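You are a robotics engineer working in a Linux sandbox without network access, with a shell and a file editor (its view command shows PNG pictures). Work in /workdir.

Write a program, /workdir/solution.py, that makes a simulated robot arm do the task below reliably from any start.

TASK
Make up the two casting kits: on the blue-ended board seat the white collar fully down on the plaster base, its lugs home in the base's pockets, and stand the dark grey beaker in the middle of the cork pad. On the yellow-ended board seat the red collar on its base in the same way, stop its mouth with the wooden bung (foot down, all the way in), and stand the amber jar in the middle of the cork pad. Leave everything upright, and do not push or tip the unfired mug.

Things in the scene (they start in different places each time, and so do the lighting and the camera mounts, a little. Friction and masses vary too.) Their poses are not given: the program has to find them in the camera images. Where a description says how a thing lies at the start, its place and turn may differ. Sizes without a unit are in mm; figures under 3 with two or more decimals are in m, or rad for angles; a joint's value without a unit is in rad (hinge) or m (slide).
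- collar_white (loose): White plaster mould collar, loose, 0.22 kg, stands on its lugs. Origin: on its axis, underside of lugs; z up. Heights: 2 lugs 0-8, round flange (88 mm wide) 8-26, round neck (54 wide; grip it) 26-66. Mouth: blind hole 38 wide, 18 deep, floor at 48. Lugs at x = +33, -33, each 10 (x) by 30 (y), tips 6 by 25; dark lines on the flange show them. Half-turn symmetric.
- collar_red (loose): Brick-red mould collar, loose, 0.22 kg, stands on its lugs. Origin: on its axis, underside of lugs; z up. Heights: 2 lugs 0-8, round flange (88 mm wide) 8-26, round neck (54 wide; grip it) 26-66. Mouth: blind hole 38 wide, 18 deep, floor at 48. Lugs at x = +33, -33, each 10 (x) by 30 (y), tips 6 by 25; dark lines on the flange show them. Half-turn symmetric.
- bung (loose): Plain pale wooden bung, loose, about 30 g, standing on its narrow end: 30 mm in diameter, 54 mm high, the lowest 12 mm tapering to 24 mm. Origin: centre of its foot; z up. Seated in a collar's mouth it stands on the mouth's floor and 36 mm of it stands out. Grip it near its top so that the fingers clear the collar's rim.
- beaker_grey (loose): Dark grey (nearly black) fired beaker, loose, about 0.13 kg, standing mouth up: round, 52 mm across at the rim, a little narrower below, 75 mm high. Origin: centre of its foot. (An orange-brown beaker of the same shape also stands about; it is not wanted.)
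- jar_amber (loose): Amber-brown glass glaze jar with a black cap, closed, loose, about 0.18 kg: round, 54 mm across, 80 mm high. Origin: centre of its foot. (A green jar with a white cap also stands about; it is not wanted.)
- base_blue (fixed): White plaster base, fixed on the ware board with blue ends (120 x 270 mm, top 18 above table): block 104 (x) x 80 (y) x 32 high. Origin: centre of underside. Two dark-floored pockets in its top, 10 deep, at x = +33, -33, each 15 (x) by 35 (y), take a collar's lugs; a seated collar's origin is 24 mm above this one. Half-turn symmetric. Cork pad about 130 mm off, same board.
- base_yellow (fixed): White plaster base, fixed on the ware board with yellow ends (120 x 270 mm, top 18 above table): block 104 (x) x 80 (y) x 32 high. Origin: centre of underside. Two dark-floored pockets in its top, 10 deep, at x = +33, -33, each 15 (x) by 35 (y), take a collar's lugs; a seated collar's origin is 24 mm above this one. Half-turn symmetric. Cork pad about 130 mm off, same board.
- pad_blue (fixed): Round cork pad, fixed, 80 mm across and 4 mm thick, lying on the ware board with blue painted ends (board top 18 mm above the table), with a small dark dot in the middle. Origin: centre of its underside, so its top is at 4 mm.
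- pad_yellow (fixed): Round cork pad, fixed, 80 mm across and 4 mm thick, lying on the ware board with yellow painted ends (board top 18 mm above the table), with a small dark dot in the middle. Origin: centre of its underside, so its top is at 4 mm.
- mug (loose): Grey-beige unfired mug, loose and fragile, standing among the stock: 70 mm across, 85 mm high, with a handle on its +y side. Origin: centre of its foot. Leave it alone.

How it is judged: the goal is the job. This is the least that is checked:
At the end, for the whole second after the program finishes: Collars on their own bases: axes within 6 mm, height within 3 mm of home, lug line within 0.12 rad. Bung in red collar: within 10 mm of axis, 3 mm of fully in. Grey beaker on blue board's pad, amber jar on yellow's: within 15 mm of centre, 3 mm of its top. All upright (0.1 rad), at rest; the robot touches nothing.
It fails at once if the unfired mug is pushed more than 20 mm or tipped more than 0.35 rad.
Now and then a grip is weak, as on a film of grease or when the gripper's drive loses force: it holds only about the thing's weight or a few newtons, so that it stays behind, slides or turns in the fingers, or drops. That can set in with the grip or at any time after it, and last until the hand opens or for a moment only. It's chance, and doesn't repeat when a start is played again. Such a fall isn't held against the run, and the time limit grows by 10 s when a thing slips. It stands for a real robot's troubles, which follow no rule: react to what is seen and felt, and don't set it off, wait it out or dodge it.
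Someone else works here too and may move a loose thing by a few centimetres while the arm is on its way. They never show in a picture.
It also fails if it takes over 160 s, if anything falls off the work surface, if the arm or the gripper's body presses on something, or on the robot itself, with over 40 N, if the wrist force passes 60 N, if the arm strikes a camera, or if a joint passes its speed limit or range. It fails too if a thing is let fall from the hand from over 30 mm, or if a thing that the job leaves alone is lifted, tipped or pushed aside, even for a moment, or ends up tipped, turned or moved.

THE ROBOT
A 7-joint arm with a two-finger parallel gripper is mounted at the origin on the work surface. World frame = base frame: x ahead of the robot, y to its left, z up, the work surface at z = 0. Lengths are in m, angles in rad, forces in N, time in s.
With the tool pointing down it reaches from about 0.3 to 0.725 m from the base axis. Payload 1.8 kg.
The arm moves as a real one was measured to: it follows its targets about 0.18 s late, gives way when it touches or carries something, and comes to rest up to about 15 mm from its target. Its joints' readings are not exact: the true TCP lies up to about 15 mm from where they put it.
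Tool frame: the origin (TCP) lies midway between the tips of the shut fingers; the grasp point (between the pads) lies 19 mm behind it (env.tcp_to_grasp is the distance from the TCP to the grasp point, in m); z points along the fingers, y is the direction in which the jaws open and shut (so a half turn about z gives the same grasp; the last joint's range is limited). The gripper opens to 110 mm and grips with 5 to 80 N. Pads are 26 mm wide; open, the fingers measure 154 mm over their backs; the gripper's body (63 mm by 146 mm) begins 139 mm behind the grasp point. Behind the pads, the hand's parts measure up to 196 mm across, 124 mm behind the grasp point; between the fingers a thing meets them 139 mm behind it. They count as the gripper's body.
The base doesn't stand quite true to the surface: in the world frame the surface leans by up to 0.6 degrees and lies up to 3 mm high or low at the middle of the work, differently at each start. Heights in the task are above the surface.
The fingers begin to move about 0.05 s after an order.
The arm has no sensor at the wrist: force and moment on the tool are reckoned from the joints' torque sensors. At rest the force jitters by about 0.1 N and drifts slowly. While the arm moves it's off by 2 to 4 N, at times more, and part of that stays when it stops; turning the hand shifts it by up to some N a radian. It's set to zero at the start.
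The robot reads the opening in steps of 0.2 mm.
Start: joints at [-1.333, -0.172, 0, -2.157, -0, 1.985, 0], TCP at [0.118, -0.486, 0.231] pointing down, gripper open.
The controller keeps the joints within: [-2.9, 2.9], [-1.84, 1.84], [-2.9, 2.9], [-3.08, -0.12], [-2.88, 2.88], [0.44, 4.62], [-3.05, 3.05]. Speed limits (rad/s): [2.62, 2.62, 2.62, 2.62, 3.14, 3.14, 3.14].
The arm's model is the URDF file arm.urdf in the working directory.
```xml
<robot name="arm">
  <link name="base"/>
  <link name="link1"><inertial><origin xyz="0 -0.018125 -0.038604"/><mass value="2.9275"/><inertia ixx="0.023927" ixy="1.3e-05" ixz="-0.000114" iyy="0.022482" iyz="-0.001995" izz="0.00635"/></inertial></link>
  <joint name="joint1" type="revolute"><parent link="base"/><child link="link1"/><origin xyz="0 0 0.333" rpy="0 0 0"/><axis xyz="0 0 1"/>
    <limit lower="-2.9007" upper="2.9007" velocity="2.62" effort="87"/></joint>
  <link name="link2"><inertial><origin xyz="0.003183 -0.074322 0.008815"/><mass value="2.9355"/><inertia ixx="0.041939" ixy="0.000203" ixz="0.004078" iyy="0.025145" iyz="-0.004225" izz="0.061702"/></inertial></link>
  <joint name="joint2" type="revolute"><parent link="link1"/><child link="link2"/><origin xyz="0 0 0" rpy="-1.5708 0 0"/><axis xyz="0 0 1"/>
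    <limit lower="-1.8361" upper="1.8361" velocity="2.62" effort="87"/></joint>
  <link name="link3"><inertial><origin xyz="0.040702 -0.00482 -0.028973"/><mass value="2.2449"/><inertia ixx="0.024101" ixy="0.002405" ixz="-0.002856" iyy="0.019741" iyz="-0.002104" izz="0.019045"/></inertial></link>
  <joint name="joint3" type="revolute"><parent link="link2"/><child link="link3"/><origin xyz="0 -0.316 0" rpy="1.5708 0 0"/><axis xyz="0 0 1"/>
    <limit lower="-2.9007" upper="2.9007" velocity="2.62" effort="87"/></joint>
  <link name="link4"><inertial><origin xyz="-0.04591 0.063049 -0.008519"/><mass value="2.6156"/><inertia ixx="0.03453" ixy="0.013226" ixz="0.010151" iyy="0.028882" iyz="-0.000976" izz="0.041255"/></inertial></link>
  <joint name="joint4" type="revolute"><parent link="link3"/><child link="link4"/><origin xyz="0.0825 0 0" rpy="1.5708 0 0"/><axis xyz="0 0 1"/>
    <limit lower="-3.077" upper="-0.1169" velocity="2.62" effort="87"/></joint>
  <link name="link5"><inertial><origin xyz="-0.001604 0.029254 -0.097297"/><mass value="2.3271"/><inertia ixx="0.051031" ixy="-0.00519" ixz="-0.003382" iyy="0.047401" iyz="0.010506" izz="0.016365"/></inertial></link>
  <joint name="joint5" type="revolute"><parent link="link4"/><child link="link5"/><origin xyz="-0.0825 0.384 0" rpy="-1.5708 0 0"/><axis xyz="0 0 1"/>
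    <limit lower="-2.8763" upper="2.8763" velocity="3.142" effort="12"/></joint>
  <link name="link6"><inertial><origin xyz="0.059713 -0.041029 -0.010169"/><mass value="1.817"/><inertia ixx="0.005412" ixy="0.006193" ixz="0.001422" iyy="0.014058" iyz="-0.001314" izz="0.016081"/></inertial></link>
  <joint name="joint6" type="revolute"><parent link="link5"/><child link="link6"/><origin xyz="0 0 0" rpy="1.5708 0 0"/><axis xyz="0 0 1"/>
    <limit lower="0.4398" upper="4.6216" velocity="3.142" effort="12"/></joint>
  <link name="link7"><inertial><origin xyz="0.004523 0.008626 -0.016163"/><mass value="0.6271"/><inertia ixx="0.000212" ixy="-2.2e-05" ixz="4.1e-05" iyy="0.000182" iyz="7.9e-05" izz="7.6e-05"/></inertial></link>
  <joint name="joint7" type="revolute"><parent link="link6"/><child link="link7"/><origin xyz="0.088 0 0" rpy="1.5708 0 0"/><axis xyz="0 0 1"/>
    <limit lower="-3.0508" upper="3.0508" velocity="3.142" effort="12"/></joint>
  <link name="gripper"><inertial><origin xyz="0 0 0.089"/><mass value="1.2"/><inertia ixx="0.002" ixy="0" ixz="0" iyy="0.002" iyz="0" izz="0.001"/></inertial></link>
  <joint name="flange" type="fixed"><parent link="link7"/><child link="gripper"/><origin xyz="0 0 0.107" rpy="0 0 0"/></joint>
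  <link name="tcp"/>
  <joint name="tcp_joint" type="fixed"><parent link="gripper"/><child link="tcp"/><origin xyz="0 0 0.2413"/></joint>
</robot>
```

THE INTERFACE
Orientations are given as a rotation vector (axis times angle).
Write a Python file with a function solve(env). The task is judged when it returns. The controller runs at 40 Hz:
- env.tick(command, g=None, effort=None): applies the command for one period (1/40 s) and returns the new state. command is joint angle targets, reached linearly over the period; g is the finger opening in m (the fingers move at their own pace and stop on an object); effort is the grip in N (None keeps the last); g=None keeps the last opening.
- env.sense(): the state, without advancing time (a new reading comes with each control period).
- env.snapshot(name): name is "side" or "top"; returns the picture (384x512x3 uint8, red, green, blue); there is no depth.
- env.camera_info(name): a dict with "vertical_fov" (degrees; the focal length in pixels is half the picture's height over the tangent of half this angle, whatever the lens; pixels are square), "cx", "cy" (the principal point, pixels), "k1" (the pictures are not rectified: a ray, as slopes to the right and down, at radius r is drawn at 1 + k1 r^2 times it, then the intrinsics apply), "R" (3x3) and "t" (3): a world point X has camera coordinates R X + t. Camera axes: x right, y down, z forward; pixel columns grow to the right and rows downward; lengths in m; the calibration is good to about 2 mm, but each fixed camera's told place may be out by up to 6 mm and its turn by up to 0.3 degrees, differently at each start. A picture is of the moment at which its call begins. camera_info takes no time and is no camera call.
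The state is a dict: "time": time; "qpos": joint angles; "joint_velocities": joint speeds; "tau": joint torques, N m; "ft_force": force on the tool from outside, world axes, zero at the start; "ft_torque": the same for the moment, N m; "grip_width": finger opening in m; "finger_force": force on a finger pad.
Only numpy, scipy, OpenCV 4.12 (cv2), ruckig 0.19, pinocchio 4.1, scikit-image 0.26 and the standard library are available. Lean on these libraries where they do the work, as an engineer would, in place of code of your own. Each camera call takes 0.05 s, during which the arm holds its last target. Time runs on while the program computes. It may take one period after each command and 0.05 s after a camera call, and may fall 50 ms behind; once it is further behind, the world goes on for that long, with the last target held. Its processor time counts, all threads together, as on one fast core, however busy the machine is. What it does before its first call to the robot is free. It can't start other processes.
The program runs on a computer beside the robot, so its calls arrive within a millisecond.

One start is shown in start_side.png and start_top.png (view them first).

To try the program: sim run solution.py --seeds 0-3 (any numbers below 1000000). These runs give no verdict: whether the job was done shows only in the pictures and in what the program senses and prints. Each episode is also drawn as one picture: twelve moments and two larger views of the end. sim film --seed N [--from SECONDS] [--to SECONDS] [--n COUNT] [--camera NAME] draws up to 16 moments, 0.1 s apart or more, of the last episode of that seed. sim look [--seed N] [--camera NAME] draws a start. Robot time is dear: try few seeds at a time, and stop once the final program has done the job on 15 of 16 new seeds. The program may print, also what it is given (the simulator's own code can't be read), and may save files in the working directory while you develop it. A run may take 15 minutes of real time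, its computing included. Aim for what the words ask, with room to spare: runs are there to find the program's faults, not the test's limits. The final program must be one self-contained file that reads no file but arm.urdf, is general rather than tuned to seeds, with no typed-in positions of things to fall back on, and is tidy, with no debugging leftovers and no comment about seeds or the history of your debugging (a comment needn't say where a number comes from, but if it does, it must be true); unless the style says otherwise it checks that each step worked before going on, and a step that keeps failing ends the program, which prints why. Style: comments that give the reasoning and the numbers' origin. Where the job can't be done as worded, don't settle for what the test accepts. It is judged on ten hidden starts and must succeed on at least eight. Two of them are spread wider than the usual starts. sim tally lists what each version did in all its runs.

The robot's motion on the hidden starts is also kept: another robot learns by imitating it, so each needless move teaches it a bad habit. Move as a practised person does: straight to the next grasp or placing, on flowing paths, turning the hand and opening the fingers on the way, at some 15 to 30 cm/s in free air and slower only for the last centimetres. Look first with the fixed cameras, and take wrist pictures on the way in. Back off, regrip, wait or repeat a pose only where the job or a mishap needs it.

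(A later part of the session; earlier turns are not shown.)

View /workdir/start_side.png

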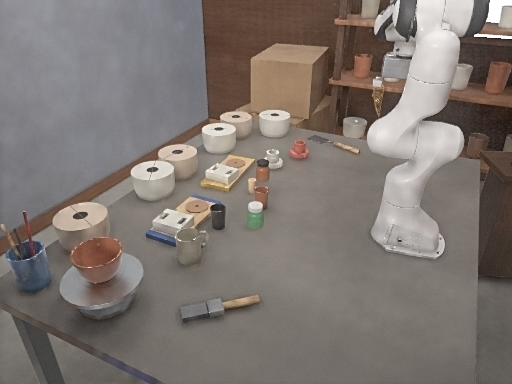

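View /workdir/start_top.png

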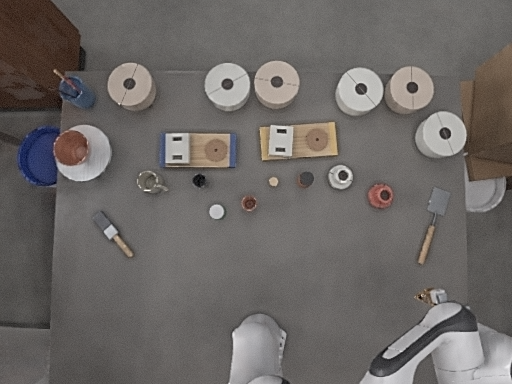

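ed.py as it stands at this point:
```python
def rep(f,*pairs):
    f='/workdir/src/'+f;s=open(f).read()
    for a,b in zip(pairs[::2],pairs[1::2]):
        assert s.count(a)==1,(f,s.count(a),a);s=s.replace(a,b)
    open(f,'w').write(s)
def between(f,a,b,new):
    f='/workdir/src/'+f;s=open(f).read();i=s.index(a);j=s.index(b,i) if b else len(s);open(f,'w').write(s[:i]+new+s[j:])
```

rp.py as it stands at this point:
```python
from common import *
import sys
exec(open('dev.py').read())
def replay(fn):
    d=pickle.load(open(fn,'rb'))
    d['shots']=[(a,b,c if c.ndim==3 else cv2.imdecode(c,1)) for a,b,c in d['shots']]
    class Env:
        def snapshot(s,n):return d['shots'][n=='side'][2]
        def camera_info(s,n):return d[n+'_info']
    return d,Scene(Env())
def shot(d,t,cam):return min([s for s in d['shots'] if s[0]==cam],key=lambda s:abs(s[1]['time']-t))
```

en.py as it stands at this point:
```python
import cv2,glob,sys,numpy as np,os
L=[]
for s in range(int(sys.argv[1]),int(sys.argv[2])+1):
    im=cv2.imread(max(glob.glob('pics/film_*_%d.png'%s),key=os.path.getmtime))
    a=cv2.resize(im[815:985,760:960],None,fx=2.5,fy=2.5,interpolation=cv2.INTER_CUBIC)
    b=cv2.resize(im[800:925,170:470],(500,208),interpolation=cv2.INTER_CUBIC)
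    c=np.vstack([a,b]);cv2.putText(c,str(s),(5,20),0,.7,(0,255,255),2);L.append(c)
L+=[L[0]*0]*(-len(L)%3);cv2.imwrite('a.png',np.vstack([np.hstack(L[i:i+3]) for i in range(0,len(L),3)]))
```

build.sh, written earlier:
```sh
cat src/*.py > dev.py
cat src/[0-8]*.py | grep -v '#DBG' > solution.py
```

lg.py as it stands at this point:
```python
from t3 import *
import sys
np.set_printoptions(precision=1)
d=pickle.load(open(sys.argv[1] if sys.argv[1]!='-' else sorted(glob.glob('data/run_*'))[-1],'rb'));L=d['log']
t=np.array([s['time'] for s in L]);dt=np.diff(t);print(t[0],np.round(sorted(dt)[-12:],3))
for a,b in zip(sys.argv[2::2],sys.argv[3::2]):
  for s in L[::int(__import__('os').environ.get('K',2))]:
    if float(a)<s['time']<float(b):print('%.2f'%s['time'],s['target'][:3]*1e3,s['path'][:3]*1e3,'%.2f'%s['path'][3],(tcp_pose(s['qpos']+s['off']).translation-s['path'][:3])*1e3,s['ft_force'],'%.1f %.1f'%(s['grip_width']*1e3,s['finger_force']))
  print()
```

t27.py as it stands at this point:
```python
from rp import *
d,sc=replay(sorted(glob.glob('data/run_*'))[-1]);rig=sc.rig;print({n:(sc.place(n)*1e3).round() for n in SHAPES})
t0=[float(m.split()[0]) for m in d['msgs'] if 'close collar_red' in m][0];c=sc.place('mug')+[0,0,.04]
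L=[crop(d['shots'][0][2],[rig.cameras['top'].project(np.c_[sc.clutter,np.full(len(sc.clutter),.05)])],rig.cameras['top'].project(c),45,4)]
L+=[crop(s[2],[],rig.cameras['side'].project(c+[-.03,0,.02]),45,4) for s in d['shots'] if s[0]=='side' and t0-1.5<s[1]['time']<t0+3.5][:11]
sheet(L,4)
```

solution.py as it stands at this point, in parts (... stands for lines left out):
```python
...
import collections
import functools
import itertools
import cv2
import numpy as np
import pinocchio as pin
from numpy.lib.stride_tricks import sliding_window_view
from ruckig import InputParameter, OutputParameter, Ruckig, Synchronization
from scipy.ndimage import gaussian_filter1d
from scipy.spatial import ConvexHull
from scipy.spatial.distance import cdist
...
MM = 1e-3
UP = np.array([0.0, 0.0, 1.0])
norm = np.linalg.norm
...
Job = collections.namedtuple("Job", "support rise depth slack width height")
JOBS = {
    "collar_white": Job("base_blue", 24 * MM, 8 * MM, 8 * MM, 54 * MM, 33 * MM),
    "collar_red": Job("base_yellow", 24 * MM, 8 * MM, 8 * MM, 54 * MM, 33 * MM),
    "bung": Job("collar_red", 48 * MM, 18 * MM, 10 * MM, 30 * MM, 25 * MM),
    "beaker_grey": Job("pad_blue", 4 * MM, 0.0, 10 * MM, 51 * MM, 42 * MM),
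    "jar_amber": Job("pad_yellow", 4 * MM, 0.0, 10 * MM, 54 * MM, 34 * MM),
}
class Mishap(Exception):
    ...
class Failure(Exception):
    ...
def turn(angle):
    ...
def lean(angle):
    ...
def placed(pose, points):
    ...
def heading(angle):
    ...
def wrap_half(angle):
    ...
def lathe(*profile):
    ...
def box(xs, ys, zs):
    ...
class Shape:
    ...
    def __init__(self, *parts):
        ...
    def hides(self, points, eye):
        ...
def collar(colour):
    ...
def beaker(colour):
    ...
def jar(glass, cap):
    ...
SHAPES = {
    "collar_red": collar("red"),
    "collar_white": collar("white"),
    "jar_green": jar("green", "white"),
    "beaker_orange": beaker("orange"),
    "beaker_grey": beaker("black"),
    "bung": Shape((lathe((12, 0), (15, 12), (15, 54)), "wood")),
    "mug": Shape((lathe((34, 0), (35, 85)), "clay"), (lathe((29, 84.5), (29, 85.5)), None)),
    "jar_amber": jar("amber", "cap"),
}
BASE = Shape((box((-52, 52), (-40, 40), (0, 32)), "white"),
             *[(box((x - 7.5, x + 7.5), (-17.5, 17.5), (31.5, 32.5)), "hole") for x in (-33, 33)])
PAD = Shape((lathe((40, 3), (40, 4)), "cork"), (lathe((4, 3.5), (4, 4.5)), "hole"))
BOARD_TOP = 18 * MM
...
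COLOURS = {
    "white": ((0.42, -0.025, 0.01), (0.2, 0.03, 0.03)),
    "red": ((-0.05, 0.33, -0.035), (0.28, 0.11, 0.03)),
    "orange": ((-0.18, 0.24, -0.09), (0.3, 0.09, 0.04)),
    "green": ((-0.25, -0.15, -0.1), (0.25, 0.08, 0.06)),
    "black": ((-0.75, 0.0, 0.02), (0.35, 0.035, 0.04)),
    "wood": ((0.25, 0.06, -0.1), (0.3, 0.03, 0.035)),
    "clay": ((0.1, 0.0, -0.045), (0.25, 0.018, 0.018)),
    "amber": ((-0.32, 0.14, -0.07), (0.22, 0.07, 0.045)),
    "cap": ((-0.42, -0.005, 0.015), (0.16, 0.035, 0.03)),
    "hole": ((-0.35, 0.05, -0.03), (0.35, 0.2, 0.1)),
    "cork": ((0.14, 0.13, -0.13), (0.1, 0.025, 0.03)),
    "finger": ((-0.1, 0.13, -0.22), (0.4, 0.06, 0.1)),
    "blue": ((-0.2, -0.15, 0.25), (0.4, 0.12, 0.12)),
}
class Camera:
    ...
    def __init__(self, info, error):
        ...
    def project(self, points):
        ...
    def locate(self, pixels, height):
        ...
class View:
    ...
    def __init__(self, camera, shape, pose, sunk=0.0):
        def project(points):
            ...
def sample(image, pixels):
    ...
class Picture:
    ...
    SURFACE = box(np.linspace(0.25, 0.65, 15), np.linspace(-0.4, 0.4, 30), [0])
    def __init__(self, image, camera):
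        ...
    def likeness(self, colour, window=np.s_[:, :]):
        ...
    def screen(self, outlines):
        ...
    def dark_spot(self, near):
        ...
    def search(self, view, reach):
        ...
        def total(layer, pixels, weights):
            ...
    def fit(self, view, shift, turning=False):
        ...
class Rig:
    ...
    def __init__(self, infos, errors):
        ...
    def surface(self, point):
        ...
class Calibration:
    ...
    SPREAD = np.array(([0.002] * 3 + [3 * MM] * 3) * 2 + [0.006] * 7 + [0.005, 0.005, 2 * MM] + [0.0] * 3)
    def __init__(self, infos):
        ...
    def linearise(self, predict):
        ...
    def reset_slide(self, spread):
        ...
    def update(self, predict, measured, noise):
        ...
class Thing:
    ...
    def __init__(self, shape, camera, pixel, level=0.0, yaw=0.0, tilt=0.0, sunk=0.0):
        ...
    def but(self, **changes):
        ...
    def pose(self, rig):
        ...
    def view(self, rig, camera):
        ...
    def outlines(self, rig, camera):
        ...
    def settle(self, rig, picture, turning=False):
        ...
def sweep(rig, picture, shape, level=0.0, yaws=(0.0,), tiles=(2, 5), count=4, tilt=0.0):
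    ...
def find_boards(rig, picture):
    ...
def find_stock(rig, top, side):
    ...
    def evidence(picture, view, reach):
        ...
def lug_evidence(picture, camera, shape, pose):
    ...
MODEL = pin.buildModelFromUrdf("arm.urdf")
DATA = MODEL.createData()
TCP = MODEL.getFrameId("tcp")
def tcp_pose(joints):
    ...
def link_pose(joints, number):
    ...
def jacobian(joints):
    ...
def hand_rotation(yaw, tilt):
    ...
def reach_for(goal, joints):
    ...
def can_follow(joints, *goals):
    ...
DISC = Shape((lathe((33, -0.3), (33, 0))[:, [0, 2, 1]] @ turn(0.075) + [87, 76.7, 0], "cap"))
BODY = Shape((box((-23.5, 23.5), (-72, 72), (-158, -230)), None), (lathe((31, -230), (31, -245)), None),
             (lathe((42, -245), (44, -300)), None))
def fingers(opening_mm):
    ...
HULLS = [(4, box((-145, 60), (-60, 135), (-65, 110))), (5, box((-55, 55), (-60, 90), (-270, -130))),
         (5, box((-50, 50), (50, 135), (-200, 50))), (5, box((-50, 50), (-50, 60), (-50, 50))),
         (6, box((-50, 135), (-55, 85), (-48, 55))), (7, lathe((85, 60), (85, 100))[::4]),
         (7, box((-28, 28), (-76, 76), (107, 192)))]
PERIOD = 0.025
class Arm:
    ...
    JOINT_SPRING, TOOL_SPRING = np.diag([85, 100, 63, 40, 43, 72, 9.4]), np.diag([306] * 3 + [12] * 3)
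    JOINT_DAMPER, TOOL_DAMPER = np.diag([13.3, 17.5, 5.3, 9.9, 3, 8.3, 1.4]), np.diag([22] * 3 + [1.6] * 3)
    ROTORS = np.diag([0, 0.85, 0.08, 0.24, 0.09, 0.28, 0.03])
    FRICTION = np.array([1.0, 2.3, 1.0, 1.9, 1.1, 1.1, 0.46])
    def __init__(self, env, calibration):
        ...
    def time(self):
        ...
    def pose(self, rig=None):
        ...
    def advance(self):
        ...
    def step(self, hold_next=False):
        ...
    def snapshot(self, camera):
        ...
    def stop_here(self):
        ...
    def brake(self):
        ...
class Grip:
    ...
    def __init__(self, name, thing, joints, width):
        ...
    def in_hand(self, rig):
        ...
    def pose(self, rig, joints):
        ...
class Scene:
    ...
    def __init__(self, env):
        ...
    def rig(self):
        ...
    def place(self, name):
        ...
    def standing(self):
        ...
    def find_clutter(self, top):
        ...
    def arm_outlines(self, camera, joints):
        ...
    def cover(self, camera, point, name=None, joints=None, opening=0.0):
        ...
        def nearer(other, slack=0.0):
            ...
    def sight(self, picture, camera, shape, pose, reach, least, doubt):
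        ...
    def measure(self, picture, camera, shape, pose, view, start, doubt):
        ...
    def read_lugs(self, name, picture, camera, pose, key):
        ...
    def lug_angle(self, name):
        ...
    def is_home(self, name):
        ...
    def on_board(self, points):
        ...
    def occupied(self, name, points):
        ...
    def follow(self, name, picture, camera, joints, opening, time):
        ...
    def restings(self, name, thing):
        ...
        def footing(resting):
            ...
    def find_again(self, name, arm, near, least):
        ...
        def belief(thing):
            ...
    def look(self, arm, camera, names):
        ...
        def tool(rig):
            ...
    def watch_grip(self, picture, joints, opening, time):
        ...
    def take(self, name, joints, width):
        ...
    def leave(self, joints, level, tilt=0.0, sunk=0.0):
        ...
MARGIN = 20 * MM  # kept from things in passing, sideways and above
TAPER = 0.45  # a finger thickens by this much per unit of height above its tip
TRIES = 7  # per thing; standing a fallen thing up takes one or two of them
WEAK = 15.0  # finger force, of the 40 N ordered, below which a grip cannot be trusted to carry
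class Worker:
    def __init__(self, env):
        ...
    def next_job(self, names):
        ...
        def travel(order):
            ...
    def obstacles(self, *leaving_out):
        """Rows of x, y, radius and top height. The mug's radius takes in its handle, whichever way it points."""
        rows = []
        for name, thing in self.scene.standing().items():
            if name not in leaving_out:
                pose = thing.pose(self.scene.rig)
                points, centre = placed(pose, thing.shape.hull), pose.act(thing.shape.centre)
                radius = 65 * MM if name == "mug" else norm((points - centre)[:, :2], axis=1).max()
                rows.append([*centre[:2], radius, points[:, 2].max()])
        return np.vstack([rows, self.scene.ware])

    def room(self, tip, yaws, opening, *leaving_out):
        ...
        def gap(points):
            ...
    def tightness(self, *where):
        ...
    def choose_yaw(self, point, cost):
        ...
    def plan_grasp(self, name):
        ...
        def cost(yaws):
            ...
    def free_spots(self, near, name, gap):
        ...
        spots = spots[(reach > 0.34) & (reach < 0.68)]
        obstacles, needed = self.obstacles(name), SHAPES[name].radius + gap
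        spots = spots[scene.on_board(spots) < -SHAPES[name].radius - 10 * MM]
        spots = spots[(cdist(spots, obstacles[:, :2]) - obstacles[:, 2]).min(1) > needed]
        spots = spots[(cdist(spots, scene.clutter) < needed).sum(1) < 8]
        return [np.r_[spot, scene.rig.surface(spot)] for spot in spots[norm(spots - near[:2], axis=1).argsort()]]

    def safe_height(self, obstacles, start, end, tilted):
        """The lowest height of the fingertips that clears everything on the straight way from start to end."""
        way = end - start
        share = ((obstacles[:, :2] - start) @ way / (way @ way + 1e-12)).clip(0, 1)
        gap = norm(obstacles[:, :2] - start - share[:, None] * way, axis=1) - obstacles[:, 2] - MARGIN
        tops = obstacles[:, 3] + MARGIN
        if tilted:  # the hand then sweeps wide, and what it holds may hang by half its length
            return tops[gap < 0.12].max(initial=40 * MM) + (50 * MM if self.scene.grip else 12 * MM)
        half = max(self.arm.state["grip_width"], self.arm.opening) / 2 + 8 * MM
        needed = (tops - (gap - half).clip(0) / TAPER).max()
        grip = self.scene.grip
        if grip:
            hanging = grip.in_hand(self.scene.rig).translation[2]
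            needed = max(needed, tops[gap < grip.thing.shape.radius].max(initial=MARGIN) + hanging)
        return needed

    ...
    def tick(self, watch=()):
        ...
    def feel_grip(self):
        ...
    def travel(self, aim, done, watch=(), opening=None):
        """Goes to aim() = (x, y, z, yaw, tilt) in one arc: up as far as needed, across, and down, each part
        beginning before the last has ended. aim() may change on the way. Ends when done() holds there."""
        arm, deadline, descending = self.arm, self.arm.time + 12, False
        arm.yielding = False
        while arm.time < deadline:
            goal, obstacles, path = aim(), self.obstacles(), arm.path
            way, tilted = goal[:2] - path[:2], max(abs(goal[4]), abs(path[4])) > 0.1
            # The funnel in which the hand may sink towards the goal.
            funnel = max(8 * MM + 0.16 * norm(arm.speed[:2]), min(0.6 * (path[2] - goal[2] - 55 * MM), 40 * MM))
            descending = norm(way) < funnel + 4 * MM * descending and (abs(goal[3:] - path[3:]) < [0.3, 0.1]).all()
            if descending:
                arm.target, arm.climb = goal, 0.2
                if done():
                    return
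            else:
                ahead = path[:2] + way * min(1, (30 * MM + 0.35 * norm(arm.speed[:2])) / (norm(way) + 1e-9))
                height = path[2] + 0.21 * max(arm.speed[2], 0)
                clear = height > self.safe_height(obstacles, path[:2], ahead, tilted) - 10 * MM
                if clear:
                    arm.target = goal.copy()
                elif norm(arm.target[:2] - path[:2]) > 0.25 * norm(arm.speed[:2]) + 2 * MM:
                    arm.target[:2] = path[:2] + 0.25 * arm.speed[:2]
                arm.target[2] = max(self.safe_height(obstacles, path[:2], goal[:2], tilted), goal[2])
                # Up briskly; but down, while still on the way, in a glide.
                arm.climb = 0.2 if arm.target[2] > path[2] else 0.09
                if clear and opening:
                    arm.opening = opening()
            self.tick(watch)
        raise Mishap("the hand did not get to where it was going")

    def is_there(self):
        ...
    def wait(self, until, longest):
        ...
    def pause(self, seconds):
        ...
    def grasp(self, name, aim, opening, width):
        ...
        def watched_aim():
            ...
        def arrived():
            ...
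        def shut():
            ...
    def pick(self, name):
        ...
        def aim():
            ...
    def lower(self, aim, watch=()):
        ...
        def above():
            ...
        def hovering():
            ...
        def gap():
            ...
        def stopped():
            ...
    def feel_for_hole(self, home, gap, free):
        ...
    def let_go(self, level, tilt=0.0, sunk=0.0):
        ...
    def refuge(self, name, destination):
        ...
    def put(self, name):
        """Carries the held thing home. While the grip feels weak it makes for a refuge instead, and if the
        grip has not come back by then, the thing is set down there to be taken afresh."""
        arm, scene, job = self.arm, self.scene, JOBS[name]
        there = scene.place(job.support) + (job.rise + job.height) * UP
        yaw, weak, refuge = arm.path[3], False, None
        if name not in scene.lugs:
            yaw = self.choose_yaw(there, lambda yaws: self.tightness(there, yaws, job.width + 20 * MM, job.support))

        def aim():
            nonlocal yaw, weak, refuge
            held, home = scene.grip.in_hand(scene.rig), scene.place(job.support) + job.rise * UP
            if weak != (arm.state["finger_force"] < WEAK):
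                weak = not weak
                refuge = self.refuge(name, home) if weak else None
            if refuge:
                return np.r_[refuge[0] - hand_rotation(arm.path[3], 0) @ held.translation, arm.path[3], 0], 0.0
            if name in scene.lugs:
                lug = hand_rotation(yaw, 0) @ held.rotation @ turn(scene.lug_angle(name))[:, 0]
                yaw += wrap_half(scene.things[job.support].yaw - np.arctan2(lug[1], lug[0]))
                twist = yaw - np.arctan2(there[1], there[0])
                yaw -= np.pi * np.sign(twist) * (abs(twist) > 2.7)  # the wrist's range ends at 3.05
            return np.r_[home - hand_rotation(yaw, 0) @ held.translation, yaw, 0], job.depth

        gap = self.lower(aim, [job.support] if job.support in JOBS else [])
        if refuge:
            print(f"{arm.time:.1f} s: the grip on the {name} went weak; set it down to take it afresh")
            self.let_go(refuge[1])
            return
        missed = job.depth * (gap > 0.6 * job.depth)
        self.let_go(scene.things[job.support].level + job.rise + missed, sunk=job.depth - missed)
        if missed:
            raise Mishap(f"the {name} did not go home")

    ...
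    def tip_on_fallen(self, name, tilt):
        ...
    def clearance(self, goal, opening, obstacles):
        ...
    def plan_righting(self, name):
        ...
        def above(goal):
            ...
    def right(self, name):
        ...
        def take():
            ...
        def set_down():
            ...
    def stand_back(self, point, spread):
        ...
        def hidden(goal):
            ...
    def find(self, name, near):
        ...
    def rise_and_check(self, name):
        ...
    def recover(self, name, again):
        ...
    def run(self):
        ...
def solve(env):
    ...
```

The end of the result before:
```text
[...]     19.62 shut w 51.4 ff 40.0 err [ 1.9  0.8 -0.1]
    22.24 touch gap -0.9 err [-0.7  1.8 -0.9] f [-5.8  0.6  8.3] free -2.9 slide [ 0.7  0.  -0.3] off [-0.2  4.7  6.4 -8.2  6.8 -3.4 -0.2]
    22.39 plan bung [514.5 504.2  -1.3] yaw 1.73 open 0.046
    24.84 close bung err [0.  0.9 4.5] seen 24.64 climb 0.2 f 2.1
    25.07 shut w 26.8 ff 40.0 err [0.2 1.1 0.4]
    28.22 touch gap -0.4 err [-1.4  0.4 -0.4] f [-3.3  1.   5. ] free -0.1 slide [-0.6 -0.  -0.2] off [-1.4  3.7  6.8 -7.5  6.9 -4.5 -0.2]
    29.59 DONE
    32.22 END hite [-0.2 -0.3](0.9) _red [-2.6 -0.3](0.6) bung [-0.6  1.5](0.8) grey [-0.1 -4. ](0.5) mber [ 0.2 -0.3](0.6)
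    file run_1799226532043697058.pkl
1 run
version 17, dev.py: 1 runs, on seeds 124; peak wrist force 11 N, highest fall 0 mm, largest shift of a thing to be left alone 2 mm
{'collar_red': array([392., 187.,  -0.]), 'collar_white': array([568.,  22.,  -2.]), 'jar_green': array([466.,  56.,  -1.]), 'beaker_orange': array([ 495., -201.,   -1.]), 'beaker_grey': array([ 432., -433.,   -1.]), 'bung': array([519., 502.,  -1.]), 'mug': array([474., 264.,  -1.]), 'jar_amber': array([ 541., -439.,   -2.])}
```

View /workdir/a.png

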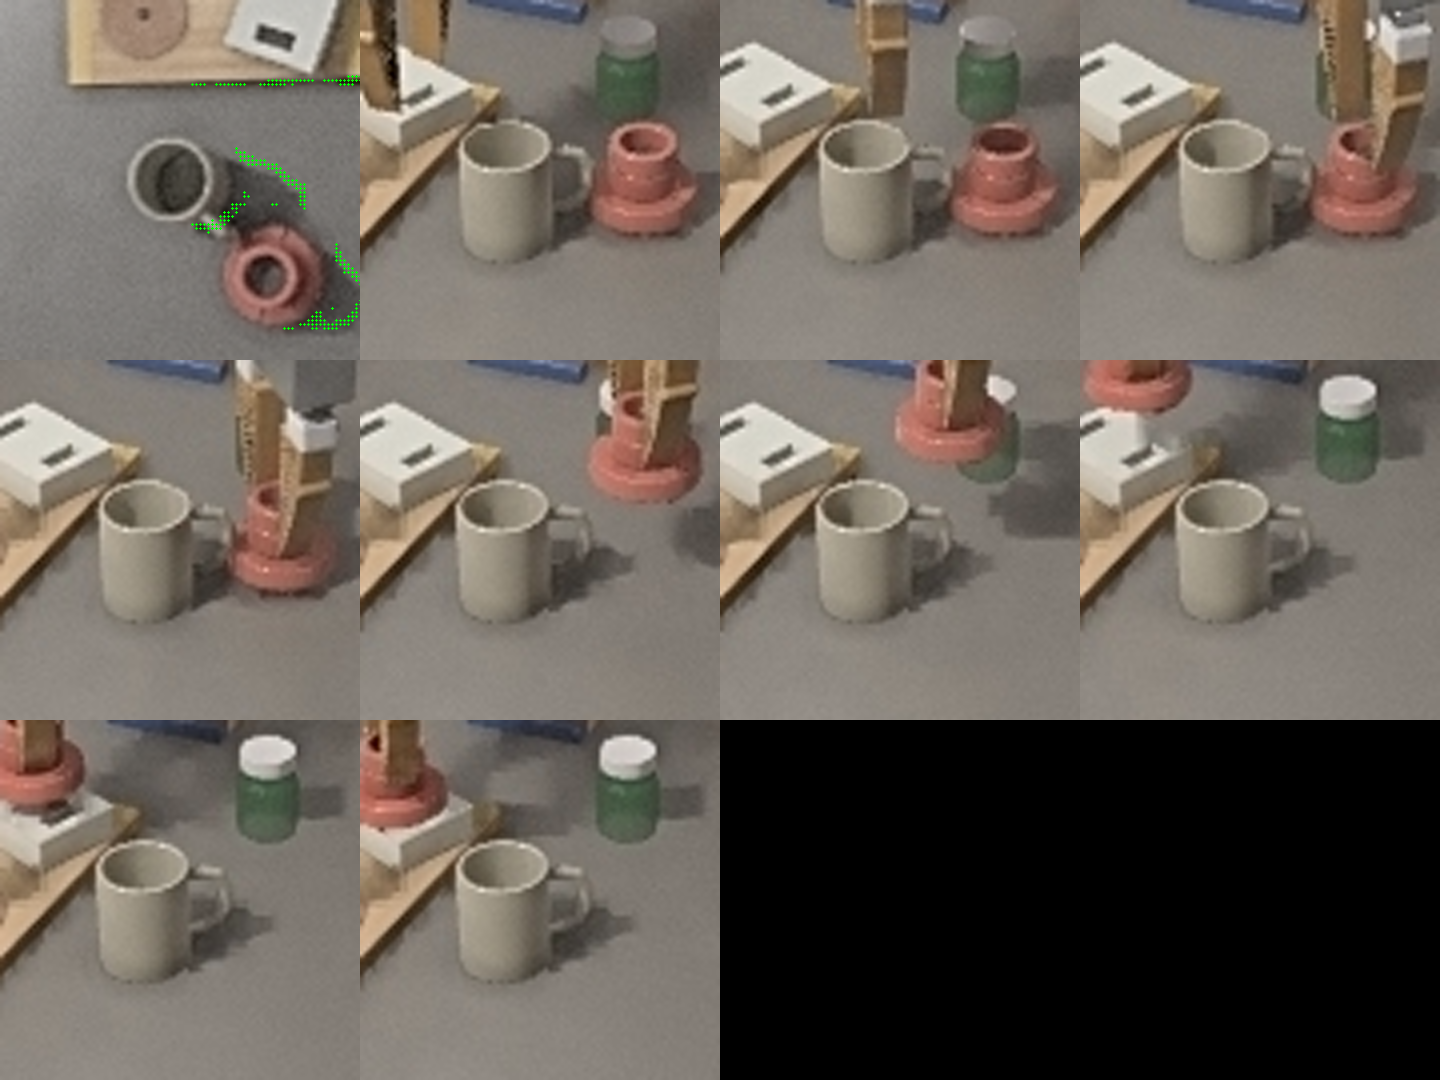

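```bash
cd /workdir && cat > e.py <<'E'
from ed import *
rep('50_job.py','radius = 65 * MM if name == "mug"','radius = 70 * MM if name == "mug"')
rep('50_job.py','''    def safe_height(self, obstacles, start, end, tilted):''','''    def sidestep(self, name):
        """The level shift to make while lifting a thing, so that it does not brush a close neighbour on the way
        up. The open fingers came in with at least 8 mm to spare, so the shut ones can move that far."""
        place, obstacles = self.scene.place(name), self.obstacles(name)
        beside = obstacles[norm(obstacles[:, :2] - place[:2], axis=1) > obstacles[:, 2]]  # not what it stands on
        shifts = np.array([size * MM * heading(k * np.pi / 6) for size in (0, 4, 8) for k in range(12)])
        gaps = (cdist(place[:2] + shifts, beside[:, :2]) - beside[:, 2]).min(1) - SHAPES[name].radius
        return shifts[gaps.clip(max=10 * MM).argmax()]

    def safe_height(self, obstacles, start, end, tilted):''')
rep('50_job.py','''                elif norm(arm.target[:2] - path[:2]) > 0.25 * norm(arm.speed[:2]) + 2 * MM:
                    arm.target[:2] = path[:2] + 0.25 * arm.speed[:2]
''','''                elif norm(arm.target[:2] - path[:2]) > 0.25 * norm(arm.speed[:2]) + 10 * MM:
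                    arm.target[:2] = path[:2] + 0.25 * arm.speed[:2]  # too low to go on, except by a sidestep
''')
rep('50_job.py','''        gap = self.lower(aim, [job.support] if job.support in JOBS else [])
''','''        arm.target[:2] = arm.path[:2] + self.sidestep(name)
        gap = self.lower(aim, [job.support] if job.support in JOBS else [])
''')
E
python3 e.py; sh build.sh; awk 'length>120{print FILENAME": "FNR": "length}' solution.py; cat > t28.py <<'E'
from rp import *
n=0;k=0
for f in sorted(glob.glob('data/run_*'))[-30:]:
    d,sc=replay(f);w=Worker.__new__(Worker);w.scene=sc
    for j in JOBS:
        s=w.sidestep(j);n+=1
        if norm(s)>0:k+=1;print(f[-10:-4],j,s*1e3)
print(k,n)
E
python3 t28.py; sim run dev.py --seeds 124 | cut -c1-150 | grep -v -e drawn -e printed; sim tally | tail -2; python3 - <<'E'
import pickle,glob
d=pickle.load(open(sorted(glob.glob('/workdir/data/run_*'))[-1],'rb'));t=[float(m.split()[0]) for m in d['msgs'] if 'close collar_red' in m][0];open('/workdir/tt','w').write('%f %f'%(t+.1,t+1.3))
E
python3 lg.py - $(cat tt)
```

```text
178172 collar_red [8. 0.]
329874 jar_amber [ 4.  -6.9]
588807 collar_white [0. 8.]
588807 bung [-0. -8.]
083850 collar_white [-4.  -6.9]
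159315 collar_red [0. 8.]
828411 collar_white [ 2.  -3.5]
269500 collar_red [ 4.  -6.9]
648704 bung [0. 4.]
613027 collar_red [8. 0.]
342011 beaker_grey [ 4.  -6.9]
339631 beaker_grey [ 6.9 -4. ]
697058 collar_red [-6.9 -4. ]
13 150
seed 124: ran (33.07 s, 1.02 s of it while the program computed)
  peaks (forces smoothed over 0.04 s; joint_speed as a share of its limit): {'wrist_N': 11.08, 'joint_speed': 0.59}
    28.77 DONE
    31.48 END hite [-0.3 -0.3](0.9) _red [-2.7  0.3](0.5) bung [-0.9  1.5](0.9) grey [ 1.2 -3.4](0.4) mber [-0.4 -0.7](0.6)
    file run_1799226727294250189.pkl
1 run
version 18, dev.py: 1 runs, on seeds 124; peak wrist force 11 N, highest fall 0 mm, largest shift of a thing to be left alone 0 mm
The program as it stands hasn't run.
0.8917 [0.1 0.1 0.1 0.1 0.1 0.1 0.1 0.1 0.1 0.1 0.1 0.1]
18.64 [387.8 188.1  31.9] [387.8 188.1  31.8] 0.80 [ 0.1 -0.3 -3.9] [-3.2  2.  -0.2] 59.7 0.0
18.69 [387.8 188.1  31.9] [387.8 188.1  31.8] 0.80 [ 0.9  0.2 -2.5] [-3.4  3.5 -1.7] 51.4 40.0
18.74 [387.8 188.1  31.9] [387.8 188.1  31.9] 0.80 [ 1.9  0.6 -0.7] [-3.7  3.7 -0.8] 51.4 40.0
18.84 [380.9 184.1 133.2] [387.2 187.7  32.9] 0.80 [ 2.7  0.9 -0.5] [-3.7  3.1 -0.5] 51.4 40.0
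18.89 [380.9 184.1 133.2] [386.  187.   35.2] 0.80 [ 3.2  1.3 -3.2] [-3.3  4.3 -2.7] 51.4 40.0
18.94 [380.9 184.1 133.2] [384.4 186.1  39.6] 0.80 [ 3.6  1.6 -7. ] [-3.3  3.7 -3.5] 51.4 40.0
18.99 [380.9 184.1 133.2] [382.7 185.1  45.9] 0.80 [  3.2   1.5 -10.6] [-4.4  3.3 -4.3] 51.4 40.0
19.04 [380.9 184.1 133.2] [381.5 184.4  54.1] 0.80 [  1.9   1.  -13.1] [-3.4  2.2 -6.8] 51.4 40.0
19.09 [380.9 184.1 133.2] [381.  184.1  63.6] 0.80 [  0.4   0.2 -13.8] [-2.9  1.7 -4.2] 51.4 40.0
19.19 [380.9 184.1 133.2] [380.9 184.1  83.5] 0.80 [  0.   -0.1 -10. ] [-4.6  2.9 -2.6] 51.4 40.0
19.24 [624.9 171.8 133.2] [381.  184.1  93.5] 0.80 [ 0.8  0.4 -7.8] [-2.1  2.4 -0.7] 51.4 40.0
19.29 [624.9 171.8 133.2] [381.6 184.  103.4] 0.80 [ 0.5  0.5 -6.9] [-3.1  3.  -0.7] 51.4 40.0
19.34 [624.9 171.8 133.2] [383.1 184.  112.7] 0.79 [-1.5  0.2 -6.8] [-4.1  2.1 -1.8] 51.4 40.0
19.39 [624.9 171.8 133.2] [386.2 183.8 120.6] 0.78 [-4.4 -0.2 -6.3] [-5.1  2.2 -1.1] 51.4 40.0
19.49 [625.1 172.1 133.2] [397.6 183.2 130.5] 0.75 [-9.3 -0.8 -2.3] [-4.9  2.3  0.4] 51.4 40.0
19.54 [625.1 172.1 133.2] [405.9 182.8 132.5] 0.75 [-12.   -1.    0.8] [-4.6  2.1  0.7] 51.4 40.0
19.59 [625.1 172.1 133.2] [415.9 182.4 133.1] 0.74 [-14.2  -0.8   2.6] [-5.9  2.9  0.6] 51.4 40.0
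19.64 [625.1 172.1 133.2] [427.4 181.8 133.2] 0.74 [-15.5  -0.6   2.6] [-5.3  0.9  2.5] 51.4 40.0
19.69 [625.1 172.1 133.2] [439.9 181.2 133.2] 0.74 [-16.3  -0.4   1. ] [-5.4  0.6  0. ] 51.4 40.0
19.79 [624.9 171.8 133.1] [465.8 179.9 133.1] 0.74 [-14.4   0.5  -2.4] [-2.4  2.5 -1. ] 51.4 40.0
```

```bash
cd /workdir && md5sum solution.py; sim run solution.py --seeds 130-135 | cut -c1-250 | grep -v -e drawn -e printed; python3 en.py 130 135; sim tally | tail -1
```

View /workdir/a.png

```text
e31bf9abe96f81565eebebab7eac08a3  solution.py
seed 130: ran (28.72 s, 1.42 s of it while the program computed)
  peaks (forces smoothed over 0.04 s; joint_speed as a share of its limit): {'wrist_N': 12.33, 'joint_speed': 0.49}; upsets: ['collar_white was moved 34 mm at 5.3 s']
    Both kits are made up.
seed 131: ran (30.93 s, 1.06 s of it while the program computed)
  peaks (forces smoothed over 0.04 s; joint_speed as a share of its limit): {'wrist_N': 11.32, 'joint_speed': 0.58}
    Both kits are made up.
seed 132: ran (28.53 s, 0.93 s of it while the program computed)
  peaks (forces smoothed over 0.04 s; joint_speed as a share of its limit): {'wrist_N': 11.65, 'joint_speed': 0.6}
    Both kits are made up.
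seed 133: ran (29.0 s, 0.78 s of it while the program computed)
  peaks (forces smoothed over 0.04 s; joint_speed as a share of its limit): {'wrist_N': 10.19, 'joint_speed': 0.6}; upsets: ['collar_white was moved 21 mm at 1.8 s']
    Both kits are made up.
seed 134: ran (28.69 s, 0.97 s of it while the program computed)
  peaks (forces smoothed over 0.04 s; joint_speed as a share of its limit): {'wrist_N': 14.08, 'joint_speed': 0.6}; upsets: ['collar_white was moved 31 mm at 7.8 s']
    Both kits are made up.
seed 135: ran (28.77 s, 1.42 s of it while the program computed)
  peaks (forces smoothed over 0.04 s; joint_speed as a share of its limit): {'wrist_N': 11.41, 'joint_speed': 0.55}
    Both kits are made up.
6 run
version 19, solution.py as it stands: 6 runs, on seeds 130-135; peak wrist force 14 N, highest fall 0 mm, largest shift of a thing to be left alone 0 mm
```

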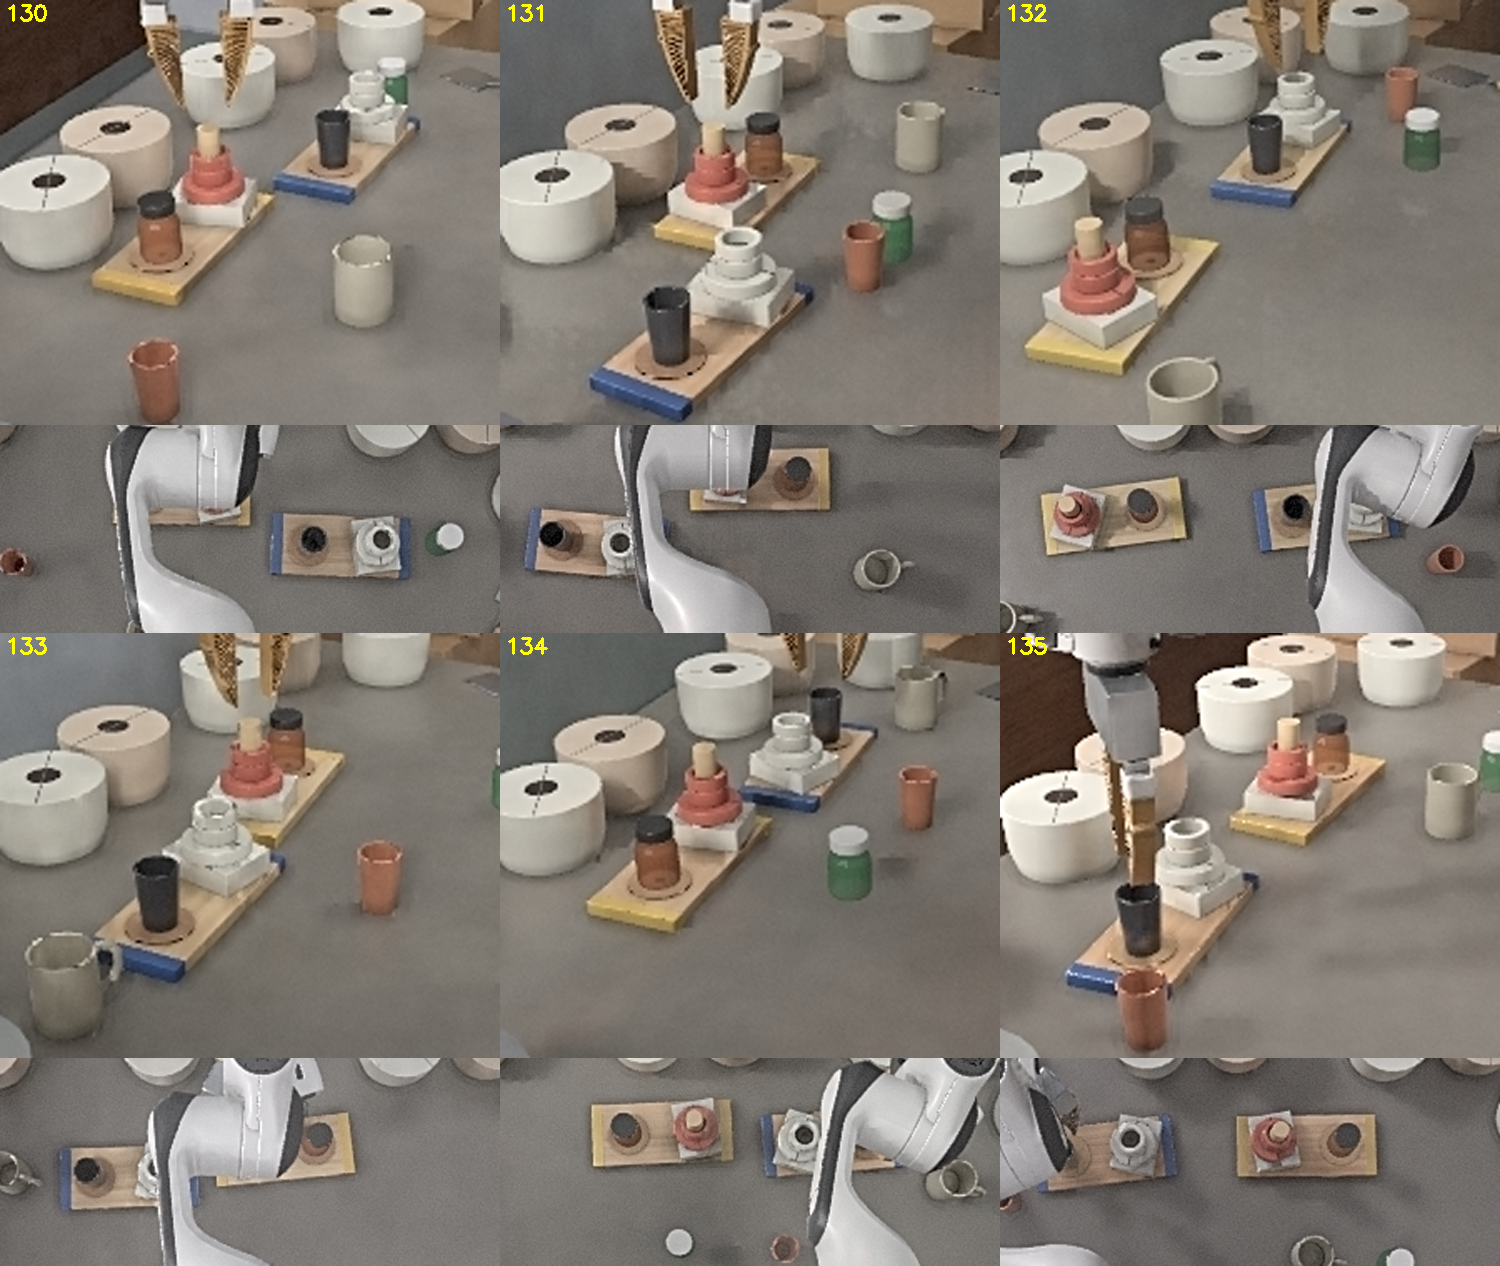

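```bash
cd /workdir && sim run solution.py --seeds 136-140 | cut -c1-250 | grep -v -e drawn -e printed; python3 en.py 136 140; sim tally | tail -1
```

View /workdir/a.png

```text
seed 136: ran (27.62 s, 0.85 s of it while the program computed)
  peaks (forces smoothed over 0.04 s; joint_speed as a share of its limit): {'wrist_N': 9.96, 'joint_speed': 0.48}; upsets: ['collar_white was moved 29 mm at 7.5 s']
    Both kits are made up.
seed 137: ran (26.44 s, 0.87 s of it while the program computed)
  peaks (forces smoothed over 0.04 s; joint_speed as a share of its limit): {'wrist_N': 9.7, 'joint_speed': 0.43}; upsets: ['collar_white was moved 26 mm at 7.0 s']
    Both kits are made up.
seed 138: ran (28.65 s, 0.92 s of it while the program computed)
  peaks (forces smoothed over 0.04 s; joint_speed as a share of its limit): {'wrist_N': 9.57, 'joint_speed': 0.44}
    Both kits are made up.
seed 139: ran (30.28 s, 0.96 s of it while the program computed)
  peaks (forces smoothed over 0.04 s; joint_speed as a share of its limit): {'wrist_N': 10.72, 'joint_speed': 0.58}
    Both kits are made up.
seed 140: ran (32.37 s, 1.1 s of it while the program computed)
  peaks (forces smoothed over 0.04 s; joint_speed as a share of its limit): {'wrist_N': 10.38, 'joint_speed': 0.6}; upsets: ['collar_white was moved 17 mm at 2.4 s']
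    Both kits are made up.
5 run
version 19, solution.py as it stands: 11 runs, on seeds 130-140; peak wrist force 14 N, highest fall 0 mm, largest shift of a thing to be left alone 0 mm
```

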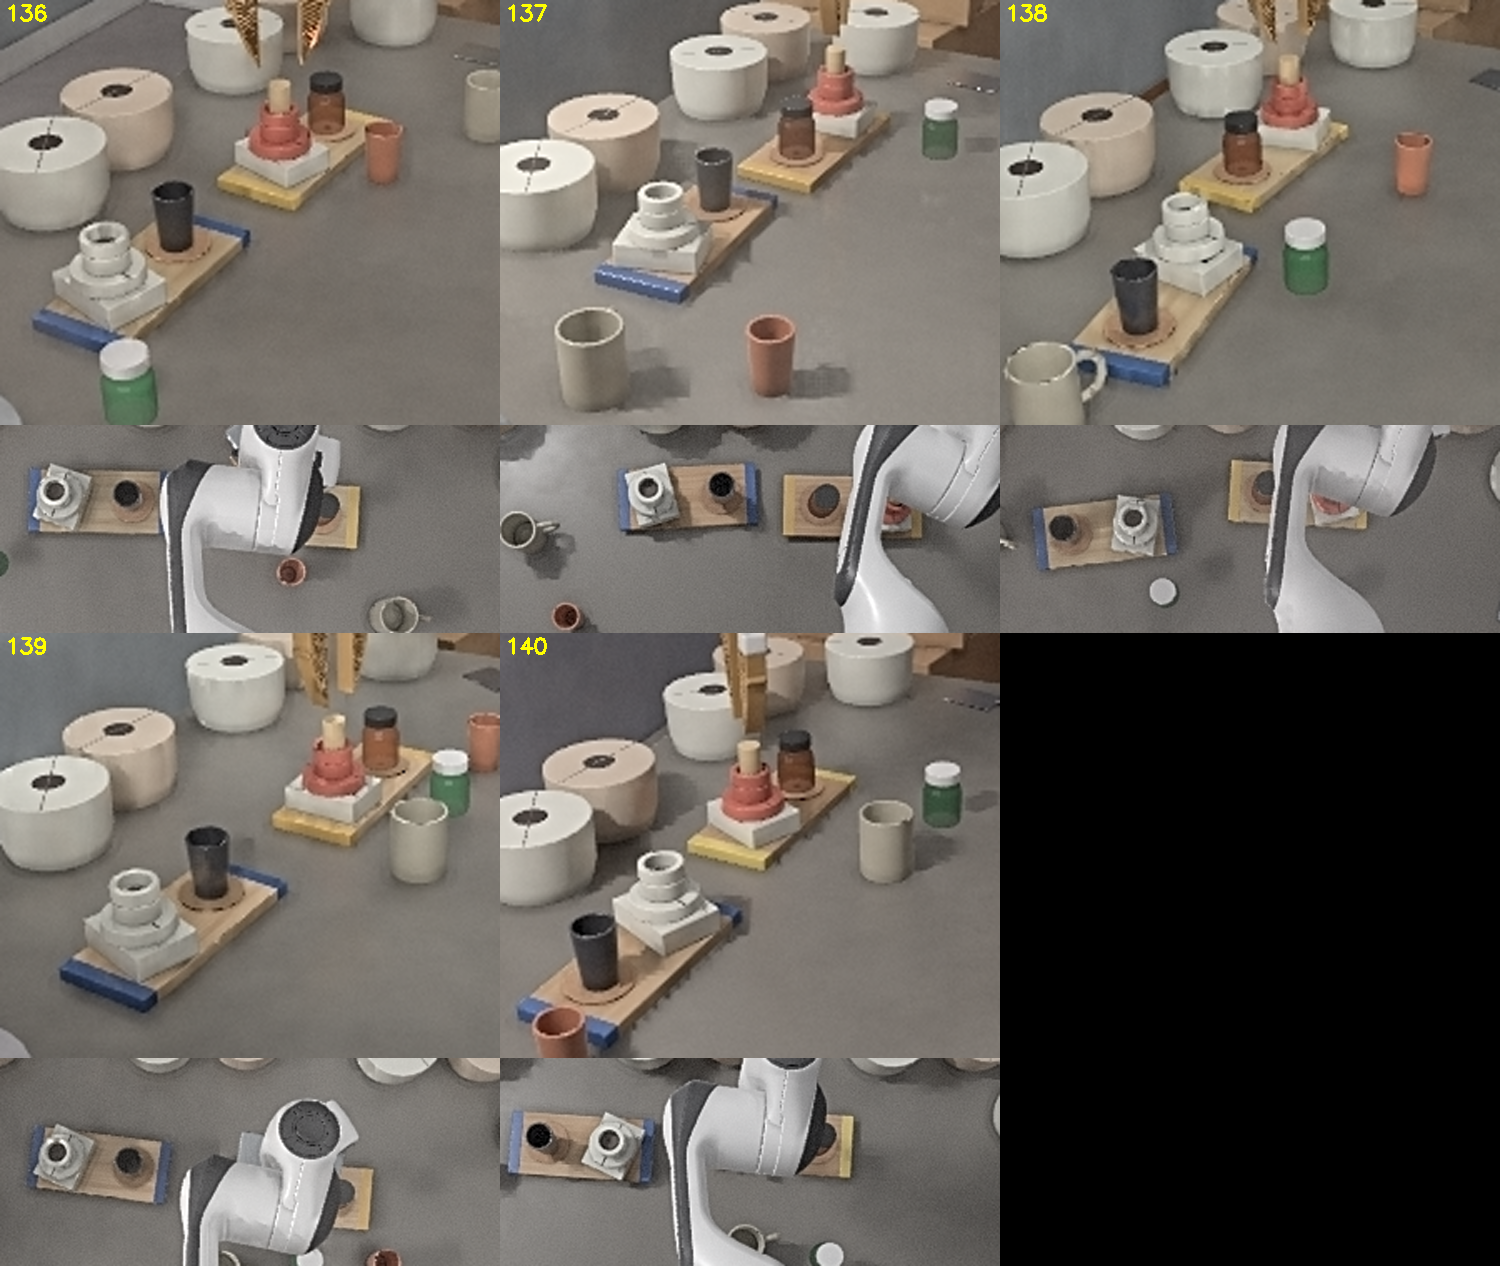

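```bash
cd /workdir && sim run solution.py --seeds 141-145 | cut -c1-250 | grep -v -e drawn -e printed; python3 en.py 141 145; sim tally | tail -1; md5sum solution.py; grep -n -i -e dbg -e seed -e 'open(' solution.py
```

View /workdir/a.png

```text
seed 141: ran (30.91 s, 0.98 s of it while the program computed)
  peaks (forces smoothed over 0.04 s; joint_speed as a share of its limit): {'wrist_N': 11.11, 'joint_speed': 0.58}; upsets: ['collar_white was moved 33 mm at 7.0 s']
    Both kits are made up.
seed 142: ran (31.47 s, 0.99 s of it while the program computed)
  peaks (forces smoothed over 0.04 s; joint_speed as a share of its limit): {'wrist_N': 11.12, 'joint_speed': 0.56}
    Both kits are made up.
seed 143: ran (29.68 s, 1.08 s of it while the program computed)
  peaks (forces smoothed over 0.04 s; joint_speed as a share of its limit): {'wrist_N': 10.36, 'joint_speed': 0.44}
    Both kits are made up.
seed 144: ran (32.27 s, 0.95 s of it while the program computed)
  peaks (forces smoothed over 0.04 s; joint_speed as a share of its limit): {'wrist_N': 10.51, 'joint_speed': 0.59}; upsets: ['collar_white was moved 30 mm at 4.6 s']
    10.6 s: the jar_amber slipped out of the fingers; looking again
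    Both kits are made up.
seed 145: ran (29.66 s, 1.78 s of it while the program computed)
  peaks (forces smoothed over 0.04 s; joint_speed as a share of its limit): {'wrist_N': 12.54, 'joint_speed': 0.59}
    Both kits are made up.
5 run
version 19, solution.py as it stands: 16 runs, on seeds 130-145; peak wrist force 14 N, highest fall 0 mm, largest shift of a thing to be left alone 0 mm
e31bf9abe96f81565eebebab7eac08a3  solution.py
```

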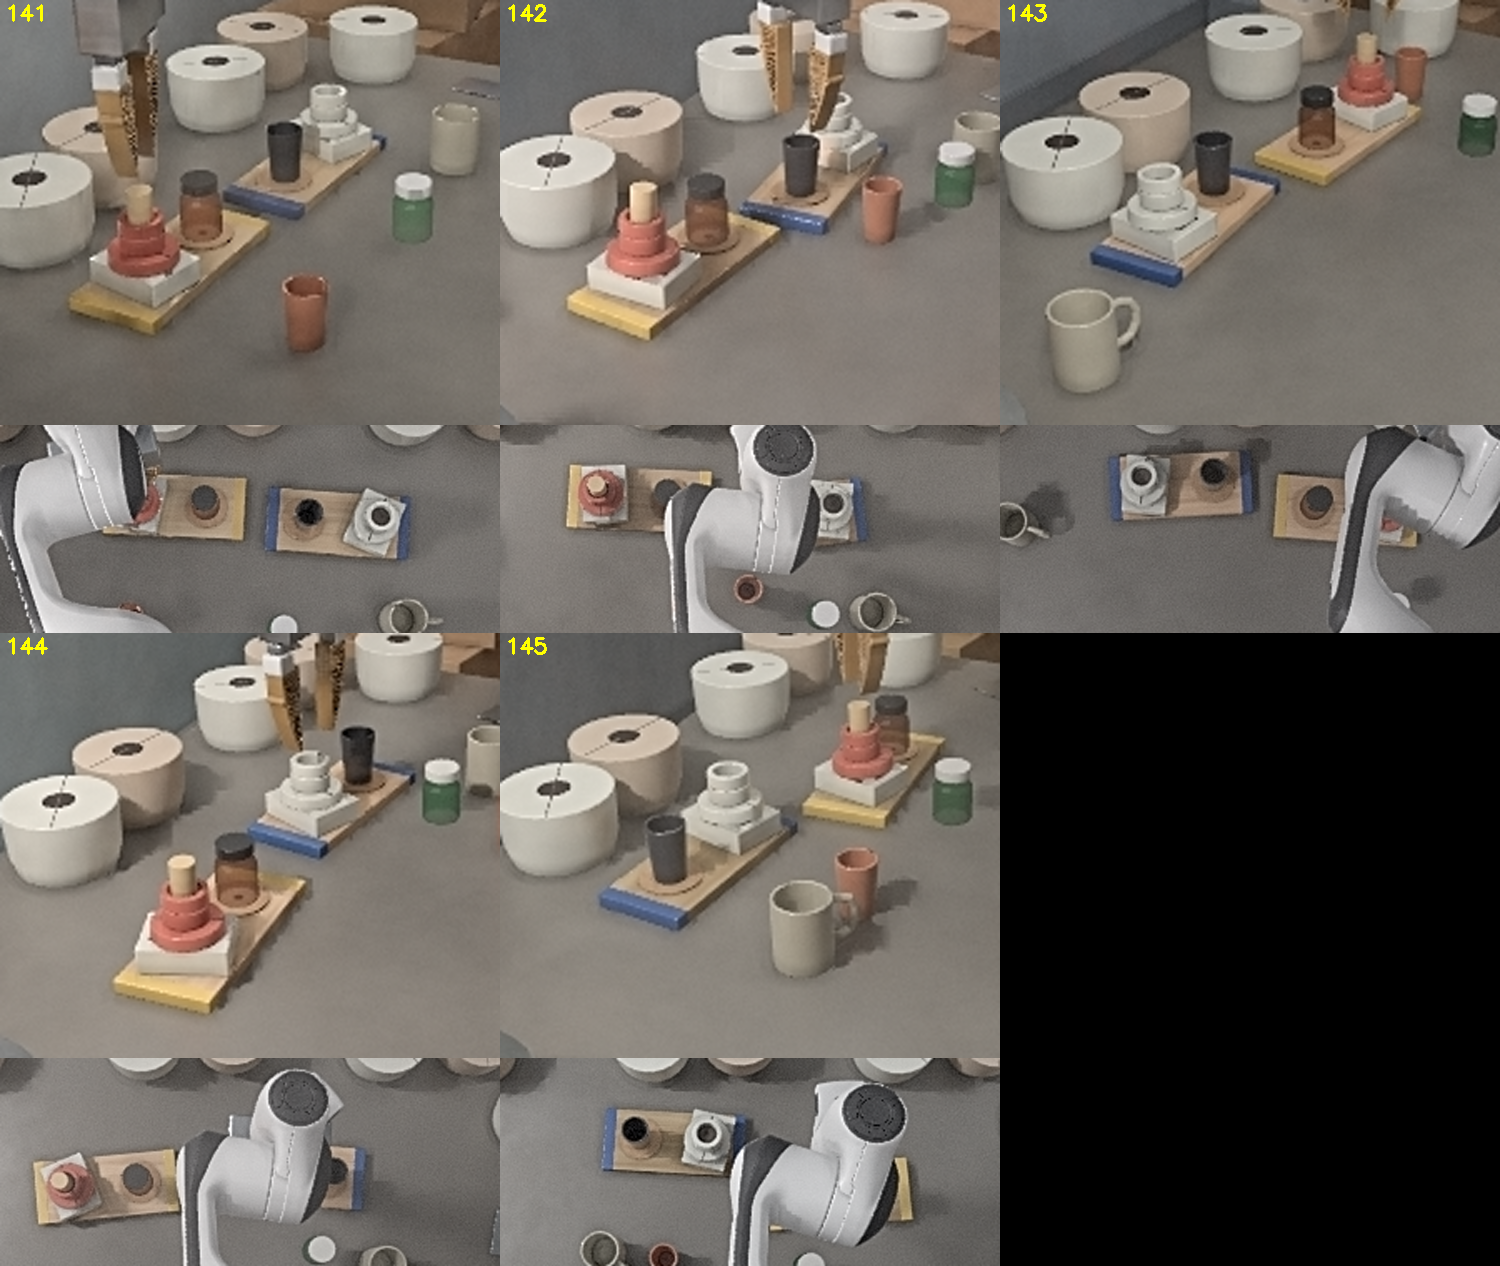

